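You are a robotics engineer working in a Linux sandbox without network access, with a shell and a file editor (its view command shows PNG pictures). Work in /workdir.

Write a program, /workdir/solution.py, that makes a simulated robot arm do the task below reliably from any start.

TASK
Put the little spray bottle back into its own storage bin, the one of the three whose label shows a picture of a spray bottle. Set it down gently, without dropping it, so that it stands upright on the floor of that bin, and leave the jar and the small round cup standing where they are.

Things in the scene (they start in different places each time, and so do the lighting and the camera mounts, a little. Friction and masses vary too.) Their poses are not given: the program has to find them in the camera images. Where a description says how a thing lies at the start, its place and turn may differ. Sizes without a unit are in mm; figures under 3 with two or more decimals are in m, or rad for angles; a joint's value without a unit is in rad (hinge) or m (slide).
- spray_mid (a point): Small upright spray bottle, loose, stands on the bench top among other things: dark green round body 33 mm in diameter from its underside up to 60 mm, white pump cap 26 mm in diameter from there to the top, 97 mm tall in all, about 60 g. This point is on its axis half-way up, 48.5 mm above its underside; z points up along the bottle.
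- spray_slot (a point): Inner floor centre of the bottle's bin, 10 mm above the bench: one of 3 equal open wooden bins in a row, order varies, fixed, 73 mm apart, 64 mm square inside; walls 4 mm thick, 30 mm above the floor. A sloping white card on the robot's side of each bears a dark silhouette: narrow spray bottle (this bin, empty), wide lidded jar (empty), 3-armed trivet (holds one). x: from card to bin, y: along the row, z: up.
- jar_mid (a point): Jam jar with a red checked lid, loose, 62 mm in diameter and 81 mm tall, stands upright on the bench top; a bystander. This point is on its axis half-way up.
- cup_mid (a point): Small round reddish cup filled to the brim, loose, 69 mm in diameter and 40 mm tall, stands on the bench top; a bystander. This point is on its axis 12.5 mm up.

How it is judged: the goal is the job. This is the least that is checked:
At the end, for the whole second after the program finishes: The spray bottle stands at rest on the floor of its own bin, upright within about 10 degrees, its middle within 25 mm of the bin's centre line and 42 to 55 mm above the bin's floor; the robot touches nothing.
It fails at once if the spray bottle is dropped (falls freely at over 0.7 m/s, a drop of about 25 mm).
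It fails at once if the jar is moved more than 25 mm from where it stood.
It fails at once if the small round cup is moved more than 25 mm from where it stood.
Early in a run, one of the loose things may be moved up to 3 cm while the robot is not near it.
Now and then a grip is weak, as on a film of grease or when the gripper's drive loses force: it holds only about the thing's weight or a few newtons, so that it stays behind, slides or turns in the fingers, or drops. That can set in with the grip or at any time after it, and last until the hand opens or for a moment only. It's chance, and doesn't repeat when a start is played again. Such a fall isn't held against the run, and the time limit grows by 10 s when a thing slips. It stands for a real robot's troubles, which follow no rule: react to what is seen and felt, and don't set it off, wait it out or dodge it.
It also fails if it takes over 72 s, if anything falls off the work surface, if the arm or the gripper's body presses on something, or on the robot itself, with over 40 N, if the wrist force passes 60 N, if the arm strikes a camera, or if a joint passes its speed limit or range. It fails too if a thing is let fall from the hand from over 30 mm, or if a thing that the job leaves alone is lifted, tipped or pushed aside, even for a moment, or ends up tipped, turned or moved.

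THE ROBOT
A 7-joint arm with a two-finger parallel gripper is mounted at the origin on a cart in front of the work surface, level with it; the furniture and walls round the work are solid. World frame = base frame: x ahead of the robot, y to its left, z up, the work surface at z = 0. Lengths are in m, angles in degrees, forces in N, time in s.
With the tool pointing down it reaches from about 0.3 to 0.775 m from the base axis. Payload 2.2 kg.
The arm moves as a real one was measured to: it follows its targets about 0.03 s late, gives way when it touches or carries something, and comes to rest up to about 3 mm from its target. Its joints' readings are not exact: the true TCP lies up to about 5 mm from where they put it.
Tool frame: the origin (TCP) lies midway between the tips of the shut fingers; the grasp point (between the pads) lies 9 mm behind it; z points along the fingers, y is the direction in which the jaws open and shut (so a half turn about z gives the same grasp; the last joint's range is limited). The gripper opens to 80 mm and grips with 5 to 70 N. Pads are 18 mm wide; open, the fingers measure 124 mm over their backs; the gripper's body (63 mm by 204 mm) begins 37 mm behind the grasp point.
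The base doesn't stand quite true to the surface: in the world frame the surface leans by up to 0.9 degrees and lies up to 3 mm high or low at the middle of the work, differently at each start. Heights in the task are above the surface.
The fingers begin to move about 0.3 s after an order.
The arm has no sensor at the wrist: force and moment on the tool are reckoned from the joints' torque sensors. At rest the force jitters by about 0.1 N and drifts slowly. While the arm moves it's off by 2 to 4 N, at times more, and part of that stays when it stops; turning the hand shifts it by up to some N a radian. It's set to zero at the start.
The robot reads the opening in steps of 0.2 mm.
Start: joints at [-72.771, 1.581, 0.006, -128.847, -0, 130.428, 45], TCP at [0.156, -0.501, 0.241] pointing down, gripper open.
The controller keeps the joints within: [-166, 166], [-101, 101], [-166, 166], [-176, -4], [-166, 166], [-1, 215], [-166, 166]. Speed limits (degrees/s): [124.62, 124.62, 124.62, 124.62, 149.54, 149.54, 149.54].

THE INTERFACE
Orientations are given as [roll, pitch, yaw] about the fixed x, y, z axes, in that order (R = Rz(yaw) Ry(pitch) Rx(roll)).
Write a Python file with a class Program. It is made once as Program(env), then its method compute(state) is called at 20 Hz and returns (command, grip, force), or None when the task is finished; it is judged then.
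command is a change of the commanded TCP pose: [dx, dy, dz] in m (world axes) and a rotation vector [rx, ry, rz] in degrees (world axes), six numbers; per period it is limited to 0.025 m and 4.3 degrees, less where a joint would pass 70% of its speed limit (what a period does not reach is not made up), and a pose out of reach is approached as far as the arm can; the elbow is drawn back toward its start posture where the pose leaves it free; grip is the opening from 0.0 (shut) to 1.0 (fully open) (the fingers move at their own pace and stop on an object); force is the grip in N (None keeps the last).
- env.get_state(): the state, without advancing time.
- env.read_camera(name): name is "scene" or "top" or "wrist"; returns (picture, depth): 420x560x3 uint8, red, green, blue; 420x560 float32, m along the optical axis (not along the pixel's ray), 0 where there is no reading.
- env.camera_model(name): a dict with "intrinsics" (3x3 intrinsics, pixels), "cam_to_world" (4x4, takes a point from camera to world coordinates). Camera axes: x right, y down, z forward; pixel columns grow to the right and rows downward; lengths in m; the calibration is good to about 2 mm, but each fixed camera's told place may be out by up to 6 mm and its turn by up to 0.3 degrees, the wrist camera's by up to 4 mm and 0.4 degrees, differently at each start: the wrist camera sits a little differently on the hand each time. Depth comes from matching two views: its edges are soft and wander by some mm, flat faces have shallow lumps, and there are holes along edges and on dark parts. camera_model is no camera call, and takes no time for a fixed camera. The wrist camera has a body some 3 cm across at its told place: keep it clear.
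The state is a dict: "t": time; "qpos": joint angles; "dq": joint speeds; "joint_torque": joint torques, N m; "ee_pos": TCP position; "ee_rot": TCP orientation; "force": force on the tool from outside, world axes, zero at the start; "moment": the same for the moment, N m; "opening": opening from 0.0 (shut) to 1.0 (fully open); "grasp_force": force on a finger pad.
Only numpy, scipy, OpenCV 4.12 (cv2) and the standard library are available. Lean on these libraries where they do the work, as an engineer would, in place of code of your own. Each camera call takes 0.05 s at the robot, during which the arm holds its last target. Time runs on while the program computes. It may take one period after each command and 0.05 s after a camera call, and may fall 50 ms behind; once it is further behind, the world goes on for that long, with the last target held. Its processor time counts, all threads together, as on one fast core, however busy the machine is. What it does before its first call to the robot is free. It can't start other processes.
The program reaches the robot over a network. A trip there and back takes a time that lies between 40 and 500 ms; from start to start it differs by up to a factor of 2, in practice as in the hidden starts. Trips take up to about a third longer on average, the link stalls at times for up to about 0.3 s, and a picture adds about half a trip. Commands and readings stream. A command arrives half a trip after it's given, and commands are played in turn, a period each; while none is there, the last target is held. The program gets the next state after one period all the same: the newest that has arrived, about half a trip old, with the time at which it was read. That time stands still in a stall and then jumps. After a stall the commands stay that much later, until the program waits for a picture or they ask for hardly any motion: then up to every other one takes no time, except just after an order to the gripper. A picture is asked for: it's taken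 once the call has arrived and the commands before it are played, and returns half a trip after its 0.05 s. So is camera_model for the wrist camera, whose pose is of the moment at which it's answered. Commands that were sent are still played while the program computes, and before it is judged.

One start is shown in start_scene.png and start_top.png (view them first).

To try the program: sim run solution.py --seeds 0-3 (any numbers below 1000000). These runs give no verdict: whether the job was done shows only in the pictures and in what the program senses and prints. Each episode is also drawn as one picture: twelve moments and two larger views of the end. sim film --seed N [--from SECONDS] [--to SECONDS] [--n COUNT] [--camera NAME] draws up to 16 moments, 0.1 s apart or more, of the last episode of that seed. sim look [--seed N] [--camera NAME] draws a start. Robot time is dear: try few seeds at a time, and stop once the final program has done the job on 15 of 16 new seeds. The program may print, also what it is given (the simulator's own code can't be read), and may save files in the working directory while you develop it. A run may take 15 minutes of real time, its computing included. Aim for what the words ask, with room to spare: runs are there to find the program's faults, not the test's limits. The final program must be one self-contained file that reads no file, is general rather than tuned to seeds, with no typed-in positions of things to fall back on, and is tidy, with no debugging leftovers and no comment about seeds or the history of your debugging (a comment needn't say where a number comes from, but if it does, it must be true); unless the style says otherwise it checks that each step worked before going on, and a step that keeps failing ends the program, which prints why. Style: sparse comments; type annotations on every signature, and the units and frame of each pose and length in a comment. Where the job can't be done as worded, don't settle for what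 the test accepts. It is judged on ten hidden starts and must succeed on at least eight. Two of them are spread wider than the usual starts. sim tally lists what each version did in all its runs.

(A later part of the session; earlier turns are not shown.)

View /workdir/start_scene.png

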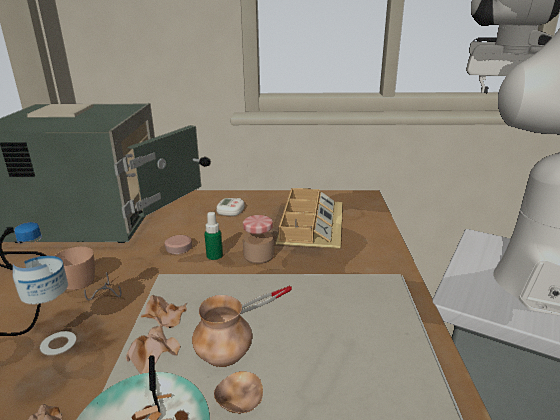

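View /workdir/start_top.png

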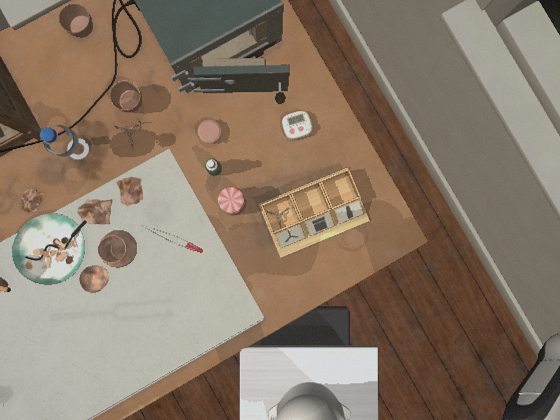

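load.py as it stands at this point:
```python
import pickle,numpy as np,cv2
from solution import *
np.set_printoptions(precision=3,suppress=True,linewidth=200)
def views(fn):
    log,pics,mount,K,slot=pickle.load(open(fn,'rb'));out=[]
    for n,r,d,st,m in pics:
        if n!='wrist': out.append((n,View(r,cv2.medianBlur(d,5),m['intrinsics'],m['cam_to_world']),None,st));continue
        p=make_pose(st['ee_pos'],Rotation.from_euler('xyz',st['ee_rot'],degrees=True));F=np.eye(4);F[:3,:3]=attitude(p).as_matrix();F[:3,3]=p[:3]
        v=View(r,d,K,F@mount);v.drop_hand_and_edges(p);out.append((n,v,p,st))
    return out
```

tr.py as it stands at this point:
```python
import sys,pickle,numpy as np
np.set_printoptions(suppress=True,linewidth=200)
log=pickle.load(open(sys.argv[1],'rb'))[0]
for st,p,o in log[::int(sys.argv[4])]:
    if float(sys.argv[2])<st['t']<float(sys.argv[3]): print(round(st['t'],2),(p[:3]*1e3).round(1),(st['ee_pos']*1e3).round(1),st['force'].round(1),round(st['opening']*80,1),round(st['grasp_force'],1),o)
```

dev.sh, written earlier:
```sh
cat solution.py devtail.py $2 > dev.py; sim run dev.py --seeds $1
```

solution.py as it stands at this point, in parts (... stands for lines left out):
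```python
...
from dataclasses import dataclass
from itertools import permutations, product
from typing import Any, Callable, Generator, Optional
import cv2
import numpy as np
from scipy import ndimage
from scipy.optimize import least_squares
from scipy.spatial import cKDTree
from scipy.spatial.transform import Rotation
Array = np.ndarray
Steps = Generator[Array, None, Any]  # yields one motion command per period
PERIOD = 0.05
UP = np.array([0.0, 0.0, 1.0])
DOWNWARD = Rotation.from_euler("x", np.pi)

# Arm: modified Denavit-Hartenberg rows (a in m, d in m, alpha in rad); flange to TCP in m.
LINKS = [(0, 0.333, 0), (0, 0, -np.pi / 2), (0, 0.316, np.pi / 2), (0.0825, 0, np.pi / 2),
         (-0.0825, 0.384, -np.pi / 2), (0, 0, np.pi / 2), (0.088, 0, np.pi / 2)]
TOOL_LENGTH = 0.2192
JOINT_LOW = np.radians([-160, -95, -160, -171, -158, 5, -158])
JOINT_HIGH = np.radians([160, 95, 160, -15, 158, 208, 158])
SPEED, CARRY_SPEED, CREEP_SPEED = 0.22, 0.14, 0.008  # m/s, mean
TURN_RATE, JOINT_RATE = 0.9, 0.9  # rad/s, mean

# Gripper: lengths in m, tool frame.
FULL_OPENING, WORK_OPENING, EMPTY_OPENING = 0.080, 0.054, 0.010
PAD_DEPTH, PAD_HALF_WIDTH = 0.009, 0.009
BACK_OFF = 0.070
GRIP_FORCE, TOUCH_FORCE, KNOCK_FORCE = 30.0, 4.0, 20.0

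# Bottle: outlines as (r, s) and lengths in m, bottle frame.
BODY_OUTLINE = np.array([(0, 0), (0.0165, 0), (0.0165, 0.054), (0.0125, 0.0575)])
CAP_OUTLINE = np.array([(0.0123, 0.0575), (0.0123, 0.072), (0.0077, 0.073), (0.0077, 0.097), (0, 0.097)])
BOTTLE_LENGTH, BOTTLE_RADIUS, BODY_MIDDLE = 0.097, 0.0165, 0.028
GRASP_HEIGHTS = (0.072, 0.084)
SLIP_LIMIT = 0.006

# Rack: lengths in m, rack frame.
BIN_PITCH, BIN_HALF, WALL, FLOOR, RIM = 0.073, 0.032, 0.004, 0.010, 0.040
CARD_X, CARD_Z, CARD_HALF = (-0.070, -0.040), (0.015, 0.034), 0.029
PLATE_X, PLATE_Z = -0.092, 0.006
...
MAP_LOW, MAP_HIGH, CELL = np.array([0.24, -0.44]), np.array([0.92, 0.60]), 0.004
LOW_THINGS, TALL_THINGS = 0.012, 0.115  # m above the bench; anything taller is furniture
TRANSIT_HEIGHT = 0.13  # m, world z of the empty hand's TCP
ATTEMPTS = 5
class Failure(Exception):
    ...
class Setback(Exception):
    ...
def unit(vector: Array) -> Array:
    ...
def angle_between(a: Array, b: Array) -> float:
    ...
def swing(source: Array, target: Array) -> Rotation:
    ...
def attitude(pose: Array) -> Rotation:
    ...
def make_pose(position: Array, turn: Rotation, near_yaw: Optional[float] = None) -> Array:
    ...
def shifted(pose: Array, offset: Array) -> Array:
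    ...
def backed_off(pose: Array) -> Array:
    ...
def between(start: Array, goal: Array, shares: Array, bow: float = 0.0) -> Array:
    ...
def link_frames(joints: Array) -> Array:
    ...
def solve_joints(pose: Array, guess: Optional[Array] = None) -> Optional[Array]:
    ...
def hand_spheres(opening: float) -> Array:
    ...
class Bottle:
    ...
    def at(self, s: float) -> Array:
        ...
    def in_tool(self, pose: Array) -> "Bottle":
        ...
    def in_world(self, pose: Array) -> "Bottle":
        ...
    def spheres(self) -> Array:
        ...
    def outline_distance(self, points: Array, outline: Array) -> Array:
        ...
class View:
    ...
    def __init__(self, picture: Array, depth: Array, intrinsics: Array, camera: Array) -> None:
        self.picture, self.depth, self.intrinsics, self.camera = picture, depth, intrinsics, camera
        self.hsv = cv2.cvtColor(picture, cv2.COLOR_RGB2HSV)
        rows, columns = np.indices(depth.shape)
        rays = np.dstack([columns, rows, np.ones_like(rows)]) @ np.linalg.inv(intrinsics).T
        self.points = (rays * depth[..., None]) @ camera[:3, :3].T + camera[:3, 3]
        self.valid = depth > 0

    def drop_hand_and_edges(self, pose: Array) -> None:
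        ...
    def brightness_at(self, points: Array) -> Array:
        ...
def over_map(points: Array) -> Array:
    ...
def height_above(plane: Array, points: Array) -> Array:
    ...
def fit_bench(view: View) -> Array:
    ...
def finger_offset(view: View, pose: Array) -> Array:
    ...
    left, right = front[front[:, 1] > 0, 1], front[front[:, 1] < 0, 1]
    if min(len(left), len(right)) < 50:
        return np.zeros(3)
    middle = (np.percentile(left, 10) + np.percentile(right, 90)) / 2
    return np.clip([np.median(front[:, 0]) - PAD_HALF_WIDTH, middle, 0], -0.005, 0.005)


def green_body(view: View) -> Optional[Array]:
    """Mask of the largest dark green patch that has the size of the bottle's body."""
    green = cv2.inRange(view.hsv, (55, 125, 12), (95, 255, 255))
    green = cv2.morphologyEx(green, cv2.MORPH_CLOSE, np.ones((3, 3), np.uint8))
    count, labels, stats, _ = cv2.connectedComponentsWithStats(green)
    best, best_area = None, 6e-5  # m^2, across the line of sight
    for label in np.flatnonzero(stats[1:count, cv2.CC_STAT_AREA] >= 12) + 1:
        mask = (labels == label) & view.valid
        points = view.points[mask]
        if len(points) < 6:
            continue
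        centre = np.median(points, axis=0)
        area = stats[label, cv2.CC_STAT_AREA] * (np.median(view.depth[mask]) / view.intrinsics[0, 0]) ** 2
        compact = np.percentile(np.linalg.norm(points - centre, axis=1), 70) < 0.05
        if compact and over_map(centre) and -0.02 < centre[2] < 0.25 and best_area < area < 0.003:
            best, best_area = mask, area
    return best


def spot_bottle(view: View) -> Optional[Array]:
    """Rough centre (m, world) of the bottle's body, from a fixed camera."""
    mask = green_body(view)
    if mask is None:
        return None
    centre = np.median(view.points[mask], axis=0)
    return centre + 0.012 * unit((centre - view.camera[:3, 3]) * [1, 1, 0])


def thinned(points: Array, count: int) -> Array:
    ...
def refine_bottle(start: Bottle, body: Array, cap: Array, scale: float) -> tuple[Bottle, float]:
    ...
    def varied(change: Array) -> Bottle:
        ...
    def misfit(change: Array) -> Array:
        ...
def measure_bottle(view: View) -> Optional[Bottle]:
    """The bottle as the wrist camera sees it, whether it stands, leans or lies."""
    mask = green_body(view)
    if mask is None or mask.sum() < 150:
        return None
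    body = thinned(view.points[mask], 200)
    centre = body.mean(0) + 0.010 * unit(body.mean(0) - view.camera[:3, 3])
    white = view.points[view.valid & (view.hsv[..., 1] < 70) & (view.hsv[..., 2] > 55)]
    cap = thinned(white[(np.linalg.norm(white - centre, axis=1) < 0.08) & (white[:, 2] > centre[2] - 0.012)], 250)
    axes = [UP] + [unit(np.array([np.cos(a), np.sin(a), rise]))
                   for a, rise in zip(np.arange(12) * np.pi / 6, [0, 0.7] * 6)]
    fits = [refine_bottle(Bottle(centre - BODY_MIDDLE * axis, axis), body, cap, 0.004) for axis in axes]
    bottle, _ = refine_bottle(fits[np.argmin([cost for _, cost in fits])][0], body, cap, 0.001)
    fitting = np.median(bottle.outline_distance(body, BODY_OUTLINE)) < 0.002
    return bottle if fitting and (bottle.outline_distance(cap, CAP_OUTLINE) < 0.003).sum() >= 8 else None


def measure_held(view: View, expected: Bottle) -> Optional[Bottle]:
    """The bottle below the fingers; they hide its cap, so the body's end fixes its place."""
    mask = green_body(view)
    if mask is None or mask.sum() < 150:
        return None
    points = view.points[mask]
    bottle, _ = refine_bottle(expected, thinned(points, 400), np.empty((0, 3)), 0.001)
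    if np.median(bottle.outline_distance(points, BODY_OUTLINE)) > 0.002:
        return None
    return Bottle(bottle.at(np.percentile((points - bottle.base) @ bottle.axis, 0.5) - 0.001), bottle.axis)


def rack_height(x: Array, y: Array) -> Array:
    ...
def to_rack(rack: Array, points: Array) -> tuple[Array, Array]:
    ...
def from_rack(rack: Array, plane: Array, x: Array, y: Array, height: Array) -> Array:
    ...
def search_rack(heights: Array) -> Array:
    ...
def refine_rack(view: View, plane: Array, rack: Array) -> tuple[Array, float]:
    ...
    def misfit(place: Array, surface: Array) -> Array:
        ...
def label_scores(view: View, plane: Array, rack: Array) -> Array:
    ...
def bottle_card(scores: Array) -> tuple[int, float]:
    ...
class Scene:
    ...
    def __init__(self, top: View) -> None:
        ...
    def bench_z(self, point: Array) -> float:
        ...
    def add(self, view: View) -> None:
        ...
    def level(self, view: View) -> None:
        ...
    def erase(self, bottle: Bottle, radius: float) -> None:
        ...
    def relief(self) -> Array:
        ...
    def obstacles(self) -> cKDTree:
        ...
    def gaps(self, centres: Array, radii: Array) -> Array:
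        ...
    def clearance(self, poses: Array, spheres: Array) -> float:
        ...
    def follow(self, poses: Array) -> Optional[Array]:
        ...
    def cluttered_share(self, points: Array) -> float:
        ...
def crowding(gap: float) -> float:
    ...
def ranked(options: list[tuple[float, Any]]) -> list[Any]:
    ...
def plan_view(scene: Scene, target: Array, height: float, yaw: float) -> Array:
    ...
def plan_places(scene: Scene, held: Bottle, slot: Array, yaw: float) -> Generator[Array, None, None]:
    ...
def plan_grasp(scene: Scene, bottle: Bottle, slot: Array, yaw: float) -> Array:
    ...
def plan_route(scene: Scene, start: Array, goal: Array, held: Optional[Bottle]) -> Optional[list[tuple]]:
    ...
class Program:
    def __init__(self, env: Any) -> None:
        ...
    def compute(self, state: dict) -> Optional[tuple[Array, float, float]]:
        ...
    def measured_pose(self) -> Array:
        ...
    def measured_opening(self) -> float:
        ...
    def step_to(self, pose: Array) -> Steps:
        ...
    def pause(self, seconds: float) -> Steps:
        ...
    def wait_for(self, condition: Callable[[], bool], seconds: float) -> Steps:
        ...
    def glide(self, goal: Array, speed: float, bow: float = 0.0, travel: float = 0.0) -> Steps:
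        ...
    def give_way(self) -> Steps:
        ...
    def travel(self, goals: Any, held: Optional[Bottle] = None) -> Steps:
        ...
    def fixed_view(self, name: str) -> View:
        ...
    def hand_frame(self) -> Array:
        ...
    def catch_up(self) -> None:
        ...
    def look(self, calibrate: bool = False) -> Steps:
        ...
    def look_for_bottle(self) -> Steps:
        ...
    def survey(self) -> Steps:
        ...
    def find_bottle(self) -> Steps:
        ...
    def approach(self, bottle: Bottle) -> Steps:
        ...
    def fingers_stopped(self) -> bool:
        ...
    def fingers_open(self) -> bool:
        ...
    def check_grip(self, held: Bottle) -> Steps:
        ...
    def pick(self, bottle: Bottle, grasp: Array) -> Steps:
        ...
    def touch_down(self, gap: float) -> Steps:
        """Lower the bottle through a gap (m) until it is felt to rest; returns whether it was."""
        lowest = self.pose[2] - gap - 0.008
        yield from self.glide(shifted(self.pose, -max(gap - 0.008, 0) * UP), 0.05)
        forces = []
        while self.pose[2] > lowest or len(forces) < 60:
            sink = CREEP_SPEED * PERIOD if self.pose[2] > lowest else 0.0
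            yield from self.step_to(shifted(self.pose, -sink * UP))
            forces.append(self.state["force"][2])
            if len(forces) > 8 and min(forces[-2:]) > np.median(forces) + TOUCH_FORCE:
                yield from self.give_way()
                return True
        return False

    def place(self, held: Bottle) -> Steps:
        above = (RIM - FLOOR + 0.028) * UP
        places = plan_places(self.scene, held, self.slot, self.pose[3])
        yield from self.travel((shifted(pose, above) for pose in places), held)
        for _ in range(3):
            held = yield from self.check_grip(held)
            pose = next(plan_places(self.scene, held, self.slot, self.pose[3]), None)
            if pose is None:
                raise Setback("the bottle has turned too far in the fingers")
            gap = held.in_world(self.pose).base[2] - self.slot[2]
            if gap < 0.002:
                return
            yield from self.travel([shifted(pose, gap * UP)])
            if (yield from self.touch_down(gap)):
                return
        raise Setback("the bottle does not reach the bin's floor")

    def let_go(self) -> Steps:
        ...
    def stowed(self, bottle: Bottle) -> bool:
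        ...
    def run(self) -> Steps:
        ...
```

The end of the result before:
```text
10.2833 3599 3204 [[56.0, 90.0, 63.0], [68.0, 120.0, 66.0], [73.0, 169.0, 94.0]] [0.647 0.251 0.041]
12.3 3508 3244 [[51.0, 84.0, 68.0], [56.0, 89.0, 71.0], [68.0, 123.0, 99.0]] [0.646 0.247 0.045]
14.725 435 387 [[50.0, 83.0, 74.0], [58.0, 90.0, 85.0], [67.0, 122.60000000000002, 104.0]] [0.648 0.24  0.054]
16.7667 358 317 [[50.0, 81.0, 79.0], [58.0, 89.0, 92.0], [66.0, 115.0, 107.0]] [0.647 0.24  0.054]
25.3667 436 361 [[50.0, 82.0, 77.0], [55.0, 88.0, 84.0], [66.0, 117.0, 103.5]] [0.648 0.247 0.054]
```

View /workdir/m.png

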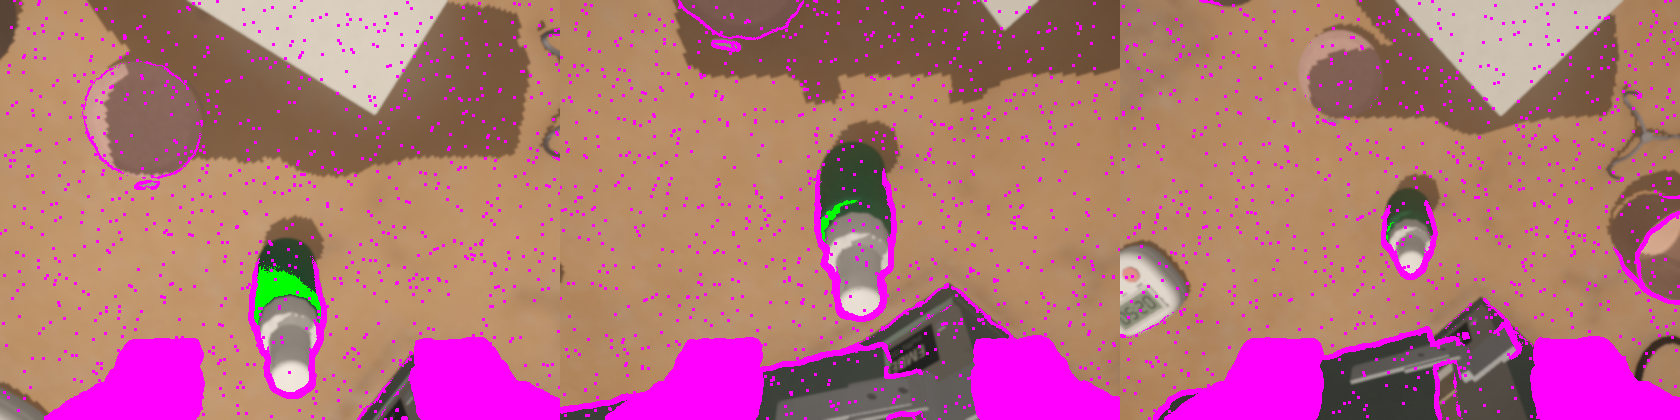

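```bash
cd /workdir; python3 -c "
from load import *
I=[]
A=views('data/r_1799217671420925596.pk');B=views('data/r_1799217677258601722.pk')
for n,v,p,st in [A[0],A[3],A[4],A[5],A[-1],B[0],B[2],B[3],B[-1]]:
    f=cv2.GaussianBlur(v.picture.astype('f4'),(0,0),.8);e=(f[...,1]-np.maximum(f[...,0],f[...,2]))/(f[...,1]+5)
    a=v.picture[...,::-1]//2
    for t,c in ((.06,(255,0,0)),(.10,(255,255,0)),(.14,(0,255,0)),(.18,(0,255,255)),(.24,(0,0,255))): a[e>t]=c
    I.append(a)
cv2.imwrite('m.png',np.vstack([np.hstack(I[k:k+3]) for k in (0,3,6)]))
v=A[-1][1];print(v.picture[180:250:5,287], v.picture[360,150], v.picture[400,270])
"
```

View /workdir/m.png

```text
[[120  88  62]
 [104  82  57]
 [ 62  68  45]
 [ 60  68  46]
 [ 61  70  47]
 [ 60  70  48]
 [ 59  77  51]
 [ 79  89  69]
 [134 124 113]
 [168 157 146]
 [156 146 135]
 [137 126 116]
 [136 125 116]
 [141 131 120]] [42 39 39] [53 57 50]
```

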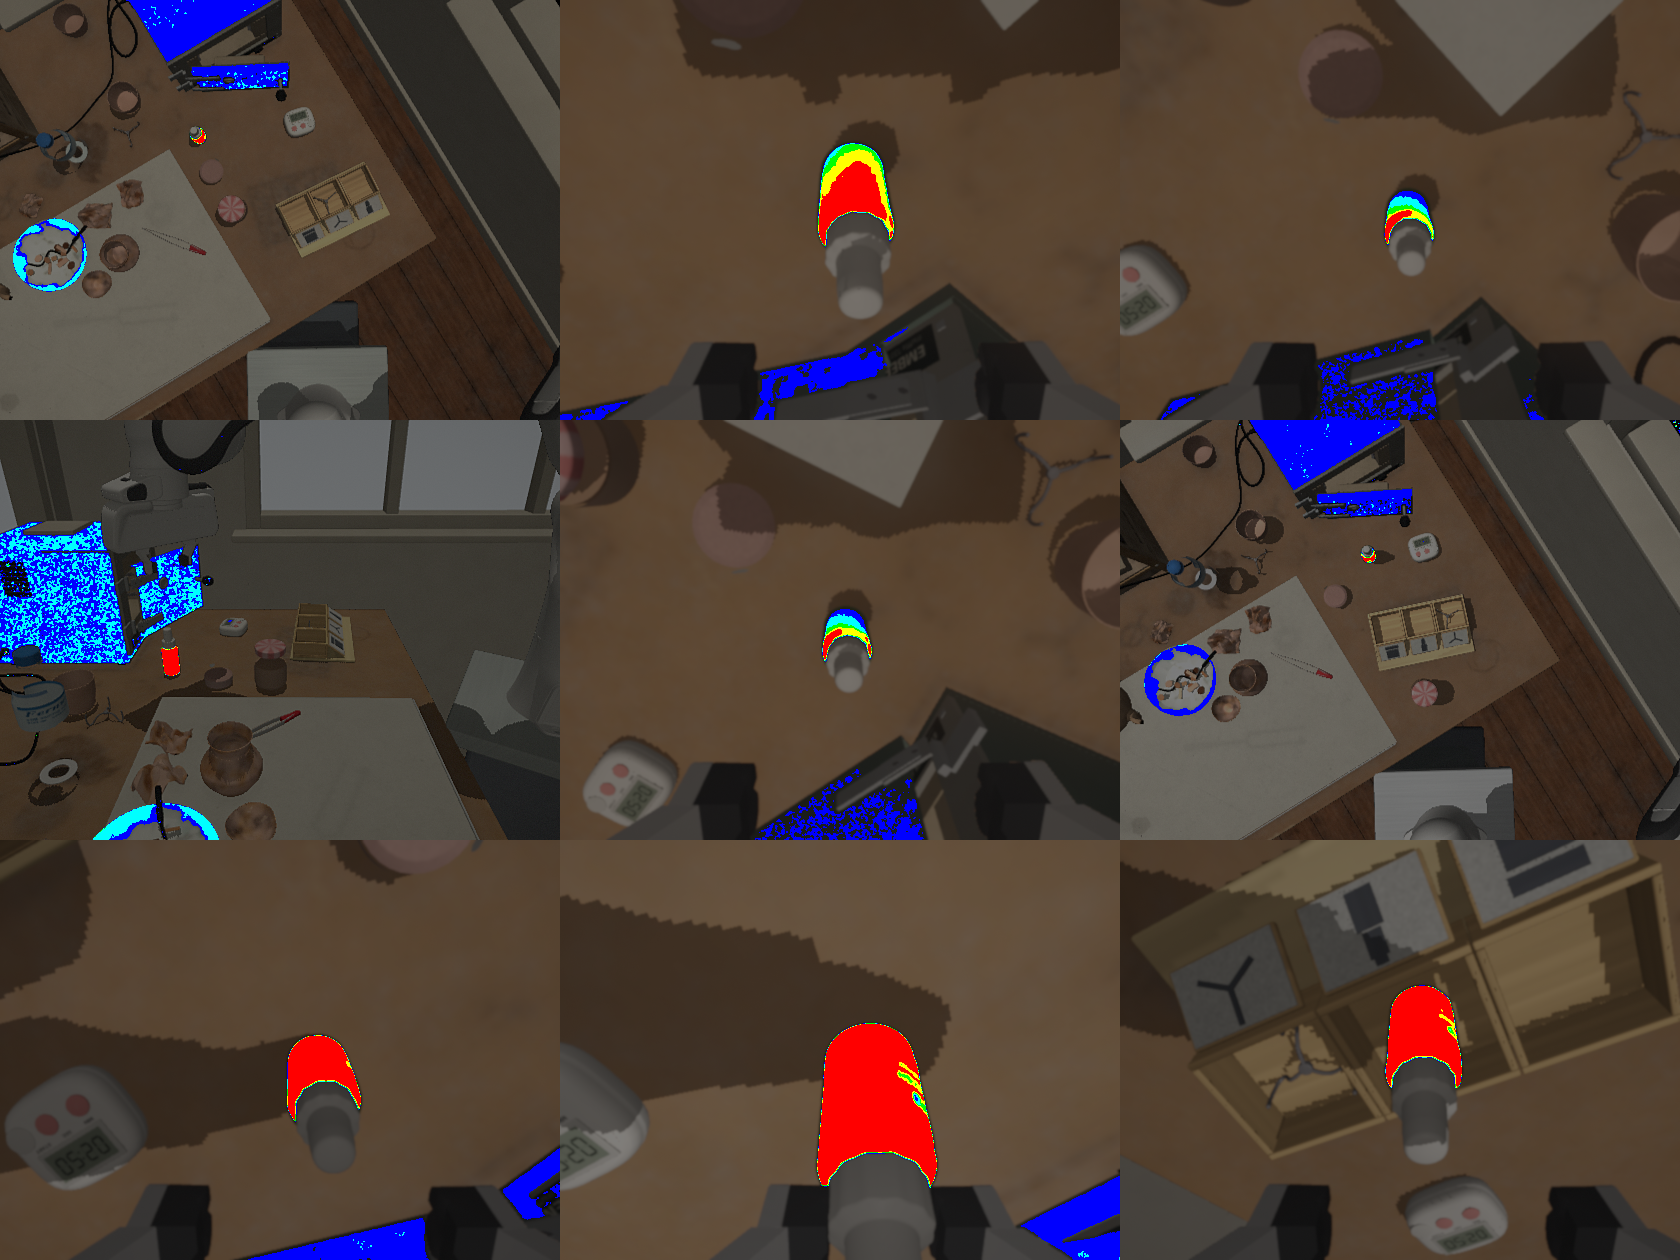

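```bash
cd /workdir; python3 - <<'E'
s=open('solution.py').read()
def rep(a,b):
    global s
    assert s.count(a)==1,a
    s=s.replace(a,b)
rep('''        self.hsv = cv2.cvtColor(picture, cv2.COLOR_RGB2HSV)
''','''        glare = cv2.blur(cv2.blur(picture, (45, 45)), (45, 45))  # bright surroundings veil dark things
        self.colour = np.maximum(cv2.blur(picture, (3, 3)) - np.float32(0.2) * glare, 0)
''')
a=s.index('def green_body');b=s.index('def spot_bottle')
s=s[:a]+'''def green_body(view: View) -> Optional[Array]:
    """Mask of the bottle's body: a strongly green core and the greenish pixels joined to it."""
    red, green, blue = np.moveaxis(view.colour, -1, 0)
    greenness = (green - np.maximum(red, blue)) / (green + 8)
    count, labels = cv2.connectedComponents((greenness > 0.2).astype(np.uint8))
    labels[~view.valid] = 0
    core, best = None, 1e-5
    for label in np.flatnonzero(np.bincount(labels.ravel(), minlength=count)[1:] >= 8) + 1:
        mask = labels == label
        centre = np.median(view.points[mask], axis=0)
        area = mask.sum() * (np.median(view.depth[mask]) / view.intrinsics[0, 0]) ** 2  # m^2
        strength = area * greenness[mask].mean()
        if over_map(centre) and -0.02 < centre[2] < 0.25 and area < 0.003 and strength > best:
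            core, best = mask, strength
    if core is None:
        return None
    near = np.linalg.norm(view.points - np.median(view.points[core], axis=0), axis=-1) < 0.062
    return ndimage.binary_propagation(core, mask=greenness > 0.1) & near & view.valid


'''+s[b:]
rep('''    white = view.points[view.valid & (view.hsv[..., 1] < 70) & (view.hsv[..., 2] > 55)]
''','''    darkest = view.colour.min(axis=-1)
    white = view.points[view.valid & (darkest > 0.7 * view.colour.max(axis=-1)) & (darkest > 30)]
''')
rep("0.5) - 0.001)","0.5) - 0.002)")
rep("GRASP_HEIGHTS = (0.072, 0.084)","GRASP_HEIGHTS = (0.069, 0.084)")
rep("0.22, 0.14, 0.008","0.22, 0.14, 0.005")
rep("30.0, 4.0, 20.0","30.0, 3.0, 20.0")
a=s.index('        lowest = self.pose[2] - gap');b=s.index('    def place(')
s=s[:a]+'''        lowest = self.pose[2] - gap - 0.006
        yield from self.glide(shifted(self.pose, -max(gap - 0.006, 0) * UP), 0.05)
        forces, ticks = [], round((self.pose[2] - lowest) / (CREEP_SPEED * PERIOD))
        for tick in range(ticks + 20):  # the extra periods let the readings catch up
            yield from self.step_to(shifted(self.pose, -CREEP_SPEED * PERIOD * (tick < ticks) * UP))
            forces.append(self.state["force"][2])
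            if tick > 8 and min(forces[-2:]) > np.median(forces) + TOUCH_FORCE:
                yield from self.give_way()
                return True
        return False

'''+s[b:]
open('solution.py','w').write(s)
E
python3 -c "
from load import *
for f in ('data/r_1799217671420925596.pk','data/r_1799217677258601722.pk'):
  for n,v,p,st in views(f):
    m=green_body(v);print(n,st['t'],m is not None and m.sum(),measure_bottle(v) if n=='wrist' else spot_bottle(v))
"; sh dev.sh 3-6
```

```text
top 0.325 102 [0.632 0.264 0.034]
wrist 6.575 False None
wrist 10.2833 3331 Bottle(base=array([ 0.659,  0.243, -0.002]), axis=array([0.009, 0.017, 1.   ]))
wrist 12.3 4424 Bottle(base=array([ 0.66 ,  0.243, -0.002]), axis=array([0.005, 0.013, 1.   ]))
wrist 14.725 1185 Bottle(base=array([ 0.66 ,  0.242, -0.002]), axis=array([0.008, 0.017, 1.   ]))
scene 15.2583 452 [0.658 0.253 0.026]
wrist 16.7667 1136 Bottle(base=array([ 0.66 ,  0.242, -0.001]), axis=array([0.002, 0.023, 1.   ]))
top 21.2583 117 [0.652 0.253 0.05 ]
wrist 25.3667 1166 Bottle(base=array([ 0.659,  0.242, -0.002]), axis=array([0.011, 0.024, 1.   ]))
top 0.55 100 [0.652 0.157 0.052]
wrist 7.9583 False None
wrist 11.5 2892 Bottle(base=array([ 0.664,  0.163, -0.001]), axis=array([-0.007, -0.021,  1.   ]))
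wrist 16.4 9723 Bottle(base=array([0.666, 0.146, 0.005]), axis=array([-0.05 ,  0.383,  0.922]))
wrist 20.3667 9602 Bottle(base=array([0.493, 0.026, 0.053]), axis=array([-0.047,  0.373,  0.927]))
wrist 27.0083 4634 Bottle(base=array([0.492, 0.042, 0.008]), axis=array([-0.004, -0.007,  1.   ]))
seed 3: ran (26.73 s, 2.85 s of it while the program computed)
  peaks (forces smoothed over 0.04 s; joint_speed as a share of its limit): {'wrist_N': 7.99, 'joint_speed': 0.26}
  printed:
      [0.9] refine_rack 0.16s (array([0.524, 0.013, 0.318]), 0.8)
      [0.9] plan_grasp 0.60s ([526.0, 213.0, 57.0, 0.0, -0.0, 0.0], 66)
      [0.9] plan_route 0.12s ([515.0, 5.0, 210.0, 0.0, -0.0, 0.0], 0)
      [5.4] finger_offset 0.02s [-0.6 -0.3  0. ]
      [5.4] refine_rack 0.08s (array([0.52 , 0.013, 0.322]), 0.85)
      [5.4] bottle_card 0.00s (2, np.float64(1.39))
    The bottle's bin is the left one.
      [5.4] plan_grasp 0.49s ([526.0, 213.0, 57.0, -0.0, -0.0, 0.0], 66)
      [5.4] plan_route 0.67s ([526.0, 213.0, 130.0, -0.0, -0.0, 0.0], 0)
      [8.8] measure_bottle 0.72s ([546.8, 205.9, -1.9], [-0.006, 0.001, 1.0])
      [8.8] plan_grasp 0.81s ([546.0, 206.0, 58.0, -0.0, -0.0, -0.0], 47)
      [8.8] plan_route 0.10s ([546.0, 206.0, 130.0, -0.0, -0.0, -0.0], 0)
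      [11.3] measure_bottle 0.42s ([546.9, 205.8, -1.8], [-0.009, -0.001, 1.0])
      [11.3] plan_grasp 0.42s ([546.0, 206.0, 58.0, -0.0, -0.0, -0.0], 47)
      [15.4] measure_held 0.03s (([0.4, -0.7, 57.7], [-0.006, 0.023, -1.0]), 'exp', ([0.6, -0.1, 60.0], [-0.009, 0.001, -1.0]), 'open', 24.8, 30.1)
      [15.4] plan_route 0.50s ([497.0, 83.0, 122.0, -0.0, -1.0, -0.0], -0.05)
      [19.0] measure_held 0.03s (([0.3, -0.6, 56.2], [-0.004, 0.017, -1.0]), 'exp', ([0.4, -0.7, 57.7], [-0.006, 0.023, -1.0]), 'open', 24.8, 30.1)
      [19.0] plan_route 0.10s ([497.0, 83.0, 123.0, -0.0, -1.0, -0.0], 0)
      [24.9] measure_bottle 0.43s ([497.1, 81.3, 7.0], [-0.012, 0.0, 1.0])
    The bottle stands in its bin.
    data/r_1799217827202311910.pk slot [0.4973 0.0827 0.0065]
seed 4: ran (28.26 s, 2.58 s of it while the program computed)
  peaks (forces smoothed over 0.04 s; joint_speed as a share of its limit): {'wrist_N': 7.99, 'joint_speed': 0.24}
  printed:
      [0.9] refine_rack 0.14s (array([ 0.464, -0.071,  0.154]), 0.83)
      [0.9] plan_grasp 0.61s ([549.0, 164.0, 56.0, 0.0, -0.0, 0.0], 47)
      [0.9] plan_route 0.23s ([454.0, -75.0, 210.0, 0.0, -0.0, 0.0], 0)
      [5.5] finger_offset 0.02s [ 0.2 -0.6  0. ]
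      [5.5] refine_rack 0.15s (array([ 0.465, -0.074,  0.175]), 0.87)
      [5.5] bottle_card 0.00s (0, np.float64(1.25))
    The bottle's bin is the right one.
      [5.5] plan_grasp 0.56s ([549.0, 164.0, 56.0, -0.0, -0.0, 0.0], 46)
      [5.5] plan_route 0.61s ([549.0, 164.0, 130.0, -0.0, -0.0, 0.0], 0)
      [9.1] measure_bottle 0.49s ([571.0, 150.0, -2.7], [0.006, 0.008, 1.0])
      [9.1] plan_grasp 0.38s ([571.0, 151.0, 57.0, -0.0, -0.0, -0.0], 30)
      [9.1] plan_route 0.06s ([571.0, 151.0, 130.0, -0.0, -0.0, -0.0], 0)
      [11.6] measure_bottle 0.35s ([570.2, 149.8, -2.4], [0.021, 0.008, 1.0])
      [11.6] plan_grasp 0.47s ([572.0, 150.0, 58.0, -0.0, -0.0, 0.0], 30)
      [15.9] measure_held 0.04s (([-0.6, 1.7, 57.1], [0.007, -0.025, -1.0]), 'exp', ([-1.4, 0.6, 60.0], [0.021, -0.008, -1.0]), 'open', 31.3, 30.0)
      [15.9] plan_route 0.40s ([478.0, -145.0, 125.0, -0.0, 1.0, 0.0], 0.05)
      [20.4] measure_held 0.02s (([-0.2, 1.7, 55.6], [-0.006, -0.029, -1.0]), 'exp', ([-0.6, 1.7, 57.1], [0.007, -0.025, -1.0]), 'open', 31.3, 30.0)
      [20.4] plan_route 0.09s ([479.0, -145.0, 124.0, -0.0, 2.0, -0.0], 0)
      [26.4] measure_bottle 0.40s ([476.6, -143.6, 9.3], [0.021, -0.002, 1.0])
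    The bottle stands in its bin.
    data/r_1799217828440756223.pk slot [ 0.4782 -0.1456  0.0095]
seed 5: ran (30.57 s, 3.37 s of it while the program computed)
  peaks (forces smoothed over 0.04 s; joint_speed as a share of its limit): {'wrist_N': 8.88, 'joint_speed': 0.5}
  printed:
      [1.1] refine_rack 0.20s (array([0.552, 0.015, 0.24 ]), 0.75)
      [1.1] plan_grasp 0.56s ([449.0, 185.0, 52.0, 0.0, -0.0, 0.0], 30)
      [1.1] plan_route 0.16s ([542.0, 9.0, 210.0, 0.0, -0.0, 0.0], 0)
      [6.2] finger_offset 0.03s [1.9 0.6 0. ]
      [6.2] refine_rack 0.13s (array([0.549, 0.011, 0.229]), 0.86)
      [6.2] bottle_card 0.00s (1, np.float64(1.37))
    The bottle's bin is the middle one.
      [6.2] plan_grasp 0.59s ([449.0, 185.0, 52.0, -0.0, -0.0, 0.0], 30)
      [6.2] plan_route 0.80s ([449.0, 185.0, 130.0, -0.0, -0.0, 0.0], 0)
      [10.1] measure_bottle 0.59s ([425.8, 192.3, -2.5], [0.014, -0.011, 1.0])
      [10.1] plan_grasp 0.49s ([427.0, 192.0, 58.0, 45.0, -0.0, 0.0], 29)
      [10.1] plan_route 0.10s ([427.0, 192.0, 130.0, 45.0, -0.0, 0.0], 0)
      [13.2] measure_bottle 0.37s ([425.9, 192.6, -2.7], [0.005, -0.004, 1.0])
      [13.2] plan_grasp 0.30s ([426.0, 192.0, 57.0, 45.0, -0.0, -0.0], 29)
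      [17.6] measure_held 0.03s (([0.3, -0.5, 56.8], [-0.003, 0.016, -1.0]), 'exp', ([-0.1, -0.4, 60.0], [0.001, 0.006, -1.0]), 'open', 31.1, 30.0)
      [17.6] plan_route 0.56s ([548.0, 11.0, 145.0, 45.0, -1.0, -0.0], 0)
      [22.4] measure_held 0.03s (([0.6, -0.1, 55.3], [-0.004, 0.006, -1.0]), 'exp', ([0.3, -0.5, 56.8], [-0.003, 0.016, -1.0]), 'open', 31.1, 30.0)
      [22.4] plan_route 0.16s ([548.0, 11.0, 119.0, 45.0, -0.0, -0.0], 0)
      [28.8] measure_bottle 0.42s ([548.4, 10.4, 5.0], [0.009, 0.0, 1.0])
    The bottle stands in its bin.
    data/r_1799217831355634756.pk slot [0.5486 0.011  0.0049]
seed 6: ran (31.49 s, 3.08 s of it while the program computed)
  peaks (forces smoothed over 0.04 s; joint_speed as a share of its limit): {'wrist_N': 10.27, 'joint_speed': 0.24}
  printed:
      [1.1] refine_rack 0.21s (array([ 0.473, -0.062,  0.274]), 0.78)
      [1.1] plan_grasp 0.52s ([536.0, 149.0, 59.0, 0.0, -0.0, 0.0], 49)
      [1.1] plan_route 0.23s ([464.0, -69.0, 335.0, 0.0, -0.0, 0.0], -0.1)
      [8.1] finger_offset 0.02s [-0.4  0.8  0. ]
      [8.1] refine_rack 0.09s (array([ 0.468, -0.063,  0.263]), 0.86)
      [8.1] bottle_card 0.00s (1, np.float64(1.39))
    The bottle's bin is the middle one.
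      [8.1] plan_grasp 0.43s ([536.0, 149.0, 59.0, -0.0, -0.0, -0.0], 46)
      [8.1] plan_route 0.39s ([536.0, 149.0, 130.0, -0.0, -0.0, -0.0], 0)
      [11.7] measure_bottle 0.38s ([559.7, 145.9, 3.7], [0.028, -0.013, 1.0])
      [11.7] plan_grasp 0.41s ([562.0, 145.0, 64.0, -0.0, -0.0, 0.0], 35)
      [11.7] plan_route 0.08s ([562.0, 145.0, 134.0, -0.0, -0.0, 0.0], 0)
      [14.2] measure_bottle 0.37s ([559.5, 145.0, 3.8], [0.025, 0.004, 1.0])
      [14.2] plan_grasp 0.34s ([561.0, 145.0, 64.0, -0.0, -0.0, 0.0], 36)
      [19.0] measure_held 0.03s (([-0.2, -0.3, 56.7], [0.016, 0.017, -1.0]), 'exp', ([-1.7, 0.3, 60.0], [0.025, -0.004, -1.0]), 'open', 24.8, 30.0)
      [19.0] plan_route 0.37s ([467.0, -62.0, 129.0, -0.0, -1.0, 1.0], 0.05)
      [23.1] measure_held 0.04s (([0.1, -0.4, 55.7], [0.004, 0.012, -1.0]), 'exp', ([-0.2, -0.3, 56.7], [0.016, 0.017, -1.0]), 'open', 24.8, 30.0)
      [23.1] plan_route 0.10s ([467.0, -62.0, 129.0, -0.0, -1.0, 0.0], 0)
      [29.5] measure_bottle 0.64s ([466.3, -63.1, 14.2], [0.031, -0.015, 0.999])
    The bottle stands in its bin.
    data/r_1799217830251944287.pk slot [ 0.4675 -0.0627  0.0147]
seed 3 drawn, picture: /workdir/pics/film_9_3.png
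seed 4 drawn, picture: /workdir/pics/film_9_4.png
seed 5 drawn, picture: /workdir/pics/film_9_5.png
seed 6 drawn, picture: /workdir/pics/film_9_6.png
4 run
```

```bash
cd /workdir; python3 -c "
from load import *
I=[]
for f in ('data/r_1799217830251944287.pk','data/r_1799217831355634756.pk'):
  v=views(f)[0][1];sc=Scene(v)
  I+=[np.hstack([cv2.resize(cv2.applyColorMap(np.clip(sc.relief()*700,0,255).astype('u1')[::-1,::-1],cv2.COLORMAP_TURBO),None,fx=420/170,fy=420/170,interpolation=0),v.picture[...,::-1]])]
cv2.imwrite('m.png',np.vstack(I))
"; python3 tr.py data/r_1799217830251944287.pk 24.3 28 3;python3 tr.py data/r_1799217827202311910.pk 20 23.5 3
```

View /workdir/m.png

```text
24.44 [467.1 -62.4  76.6] [466.4 -62.6 111.1] [-4.7 -1.8 -0.3] 24.8 30.0 0.0
24.58 [467.1 -62.4  75.9] [466.1 -62.6 100.1] [-3.8 -1.4 -1.3] 24.8 30.0 0.0
24.74 [467.1 -62.4  75.1] [465.9 -62.7  88.6] [-5.7  0.1 -0.2] 24.8 30.0 0.0
24.89 [467.1 -62.4  74.4] [466.1 -62.8  80.7] [-3.7 -1.5 -0.3] 24.8 30.0 0.0
25.04 [467.1 -62.4  73.6] [466.4 -62.8  76.9] [-4.4 -0.7  0.4] 24.8 30.0 0.0
25.19 [467.1 -62.4  72.9] [466.6 -62.8  76.7] [-4.  -0.6  1.3] 24.8 30.0 0.0
25.34 [467.1 -62.4  72.1] [466.4 -62.7  76.3] [-4.  -0.4  1.2] 24.8 30.0 0.0
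25.49 [467.1 -62.4  71.4] [466.4 -62.7  75.3] [-3.8 -0.4  0.9] 24.8 30.0 0.0
25.64 [467.1 -62.4  70.6] [466.4 -62.6  74.7] [-3.4  0.2  1.4] 24.8 30.0 0.0
25.79 [467.1 -62.4  69.9] [466.7 -62.7  74.6] [-3.5 -0.2  2.2] 24.8 30.0 0.0
25.94 [467.1 -62.4  69.1] [466.8 -62.7  74.5] [-4.2 -0.6  4. ] 24.8 30.0 0.0
26.09 [467.  -62.6  71.8] [467.  -62.8  74.5] [-4.8 -0.7  5.6] 24.8 30.0 0.0
26.24 [466.9 -62.7  74.5] [467.1 -62.8  74.4] [-5.1 -0.7  7.4] 24.8 30.0 0.0
26.38 [466.9 -62.7  74.5] [467.2 -62.8  74.4] [-5.5 -0.9  9.4] 24.8 30.0 0.054
26.54 [466.9 -62.7  74.5] [467.3 -62.9  74.4] [-6.1 -0.8 10.4] 24.8 30.0 0.054
26.69 [466.9 -62.7  74.5] [467.4 -62.8  74.5] [-4.8 -0.4  6.3] 24.8 30.0 0.054
26.84 [466.9 -62.7  74.5] [467.5 -62.9  74.6] [-4.1 -0.2  1.3] 24.8 30.0 0.054
26.99 [466.9 -62.7  74.5] [467.5 -62.9  74.7] [-4.1 -0.2  1.3] 24.8 30.0 0.054
27.13 [466.9 -62.7  74.5] [467.5 -62.9  74.6] [-3.7 -0.5  0.9] 25.5 0.1 0.054
27.29 [466.9 -62.7  74.5] [467.5 -63.   74.6] [-3.7 -0.4  1. ] 38.7 0.0 0.054
27.44 [466.9 -62.7  75. ] [467.5 -63.   74.6] [-3.7 -0.5  1.2] 52.2 0.0 0.054
27.59 [466.8 -62.6  81.9] [467.5 -63.   74.6] [-3.7 -0.3  1.2] 53.9 0.0 0.054
27.74 [466.8 -62.4  95.4] [467.5 -63.   74.6] [-3.7 -0.3  1.2] 54.0 0.0 0.054
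27.89 [466.7 -62.2 112.4] [467.5 -63.   74.6] [-3.9 -0.4  1.2] 54.0 0.0 0.054
20.05 [497.2  83.   84.4] [496.4  82.8 119.2] [-1.8 -0.1 -0.9] 24.8 30.1 0.0
20.19 [497.2  83.   75.3] [496.4  82.6 110.4] [-1.9 -1.1 -0.3] 24.8 30.1 0.0
20.35 [497.2  83.   69.8] [496.2  82.5  98.7] [-2.8  0.7 -1.7] 24.8 30.1 0.0
20.5 [497.2  83.   68.4] [496.1  82.5  87.2] [-0.7 -0.3 -2.4] 24.8 30.1 0.0
20.65 [497.2  83.   67.7] [496.3  82.5  77.6] [-1.4 -0.3 -1.5] 24.8 30.1 0.0
20.8 [497.2  83.   66.9] [496.4  82.5  70.8] [-1.6 -0.5 -2.6] 24.8 30.1 0.0
20.94 [497.2  83.   66.2] [496.7  82.5  68.4] [-0.5 -0.2 -2.3] 24.8 30.1 0.0
21.1 [497.2  83.   65.4] [496.9  82.6  68.5] [-0.7 -0.3 -1.9] 24.8 30.1 0.0
21.24 [497.2  83.   64.7] [496.6  82.6  67.8] [-1.3 -0.7 -1.2] 24.8 30.1 0.0
21.4 [497.2  83.   63.9] [496.8  82.6  67.3] [-0.8 -1.4  0.7] 24.8 30.1 0.0
21.54 [497.2  83.   63.2] [496.9  82.6  67.3] [-1.  -1.3  1.6] 24.8 30.1 0.0
21.7 [497.1  82.8  65.2] [496.9  82.6  67.3] [-1.5 -1.6  3.6] 24.8 30.1 0.0
21.85 [496.9  82.5  67.3] [497.   82.5  67.2] [-1.8 -1.5  5.7] 24.8 30.2 0.0
21.99 [496.9  82.5  67.3] [497.1  82.5  67.2] [-2.4 -1.6  7.1] 24.8 30.2 0.054
22.15 [496.9  82.5  67.3] [497.2  82.5  67.2] [-2.3 -1.7  5.6] 24.8 30.2 0.054
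22.3 [496.9  82.5  67.3] [497.2  82.5  67.3] [-1.3 -0.7  2.5] 24.8 30.1 0.054
22.45 [496.9  82.5  67.3] [497.1  82.6  67.4] [-1.4 -0.6  1.4] 24.8 30.2 0.054
22.6 [496.9  82.5  67.3] [497.1  82.5  67.3] [-1.3 -0.7  1.5] 24.8 30.2 0.054
22.75 [496.9  82.5  67.3] [497.1  82.5  67.4] [-0.6 -0.4 -0. ] 34.0 0.0 0.054
22.9 [496.9  82.5  67.3] [497.1  82.6  67.4] [-0.6 -0.1 -0.1] 48.6 0.0 0.054
23.04 [496.9  82.6  71.5] [497.1  82.5  67.3] [-0.3 -0.3 -0.2] 53.7 0.0 0.054
23.2 [497.   82.9  83.2] [497.1  82.5  67.3] [-0.2 -0.1 -0.3] 54.0 0.0 0.054
23.35 [497.1  83.2  99.4] [497.1  82.6  67.3] [-0.2 -0.1 -0.2] 54.0 0.0 0.054
```

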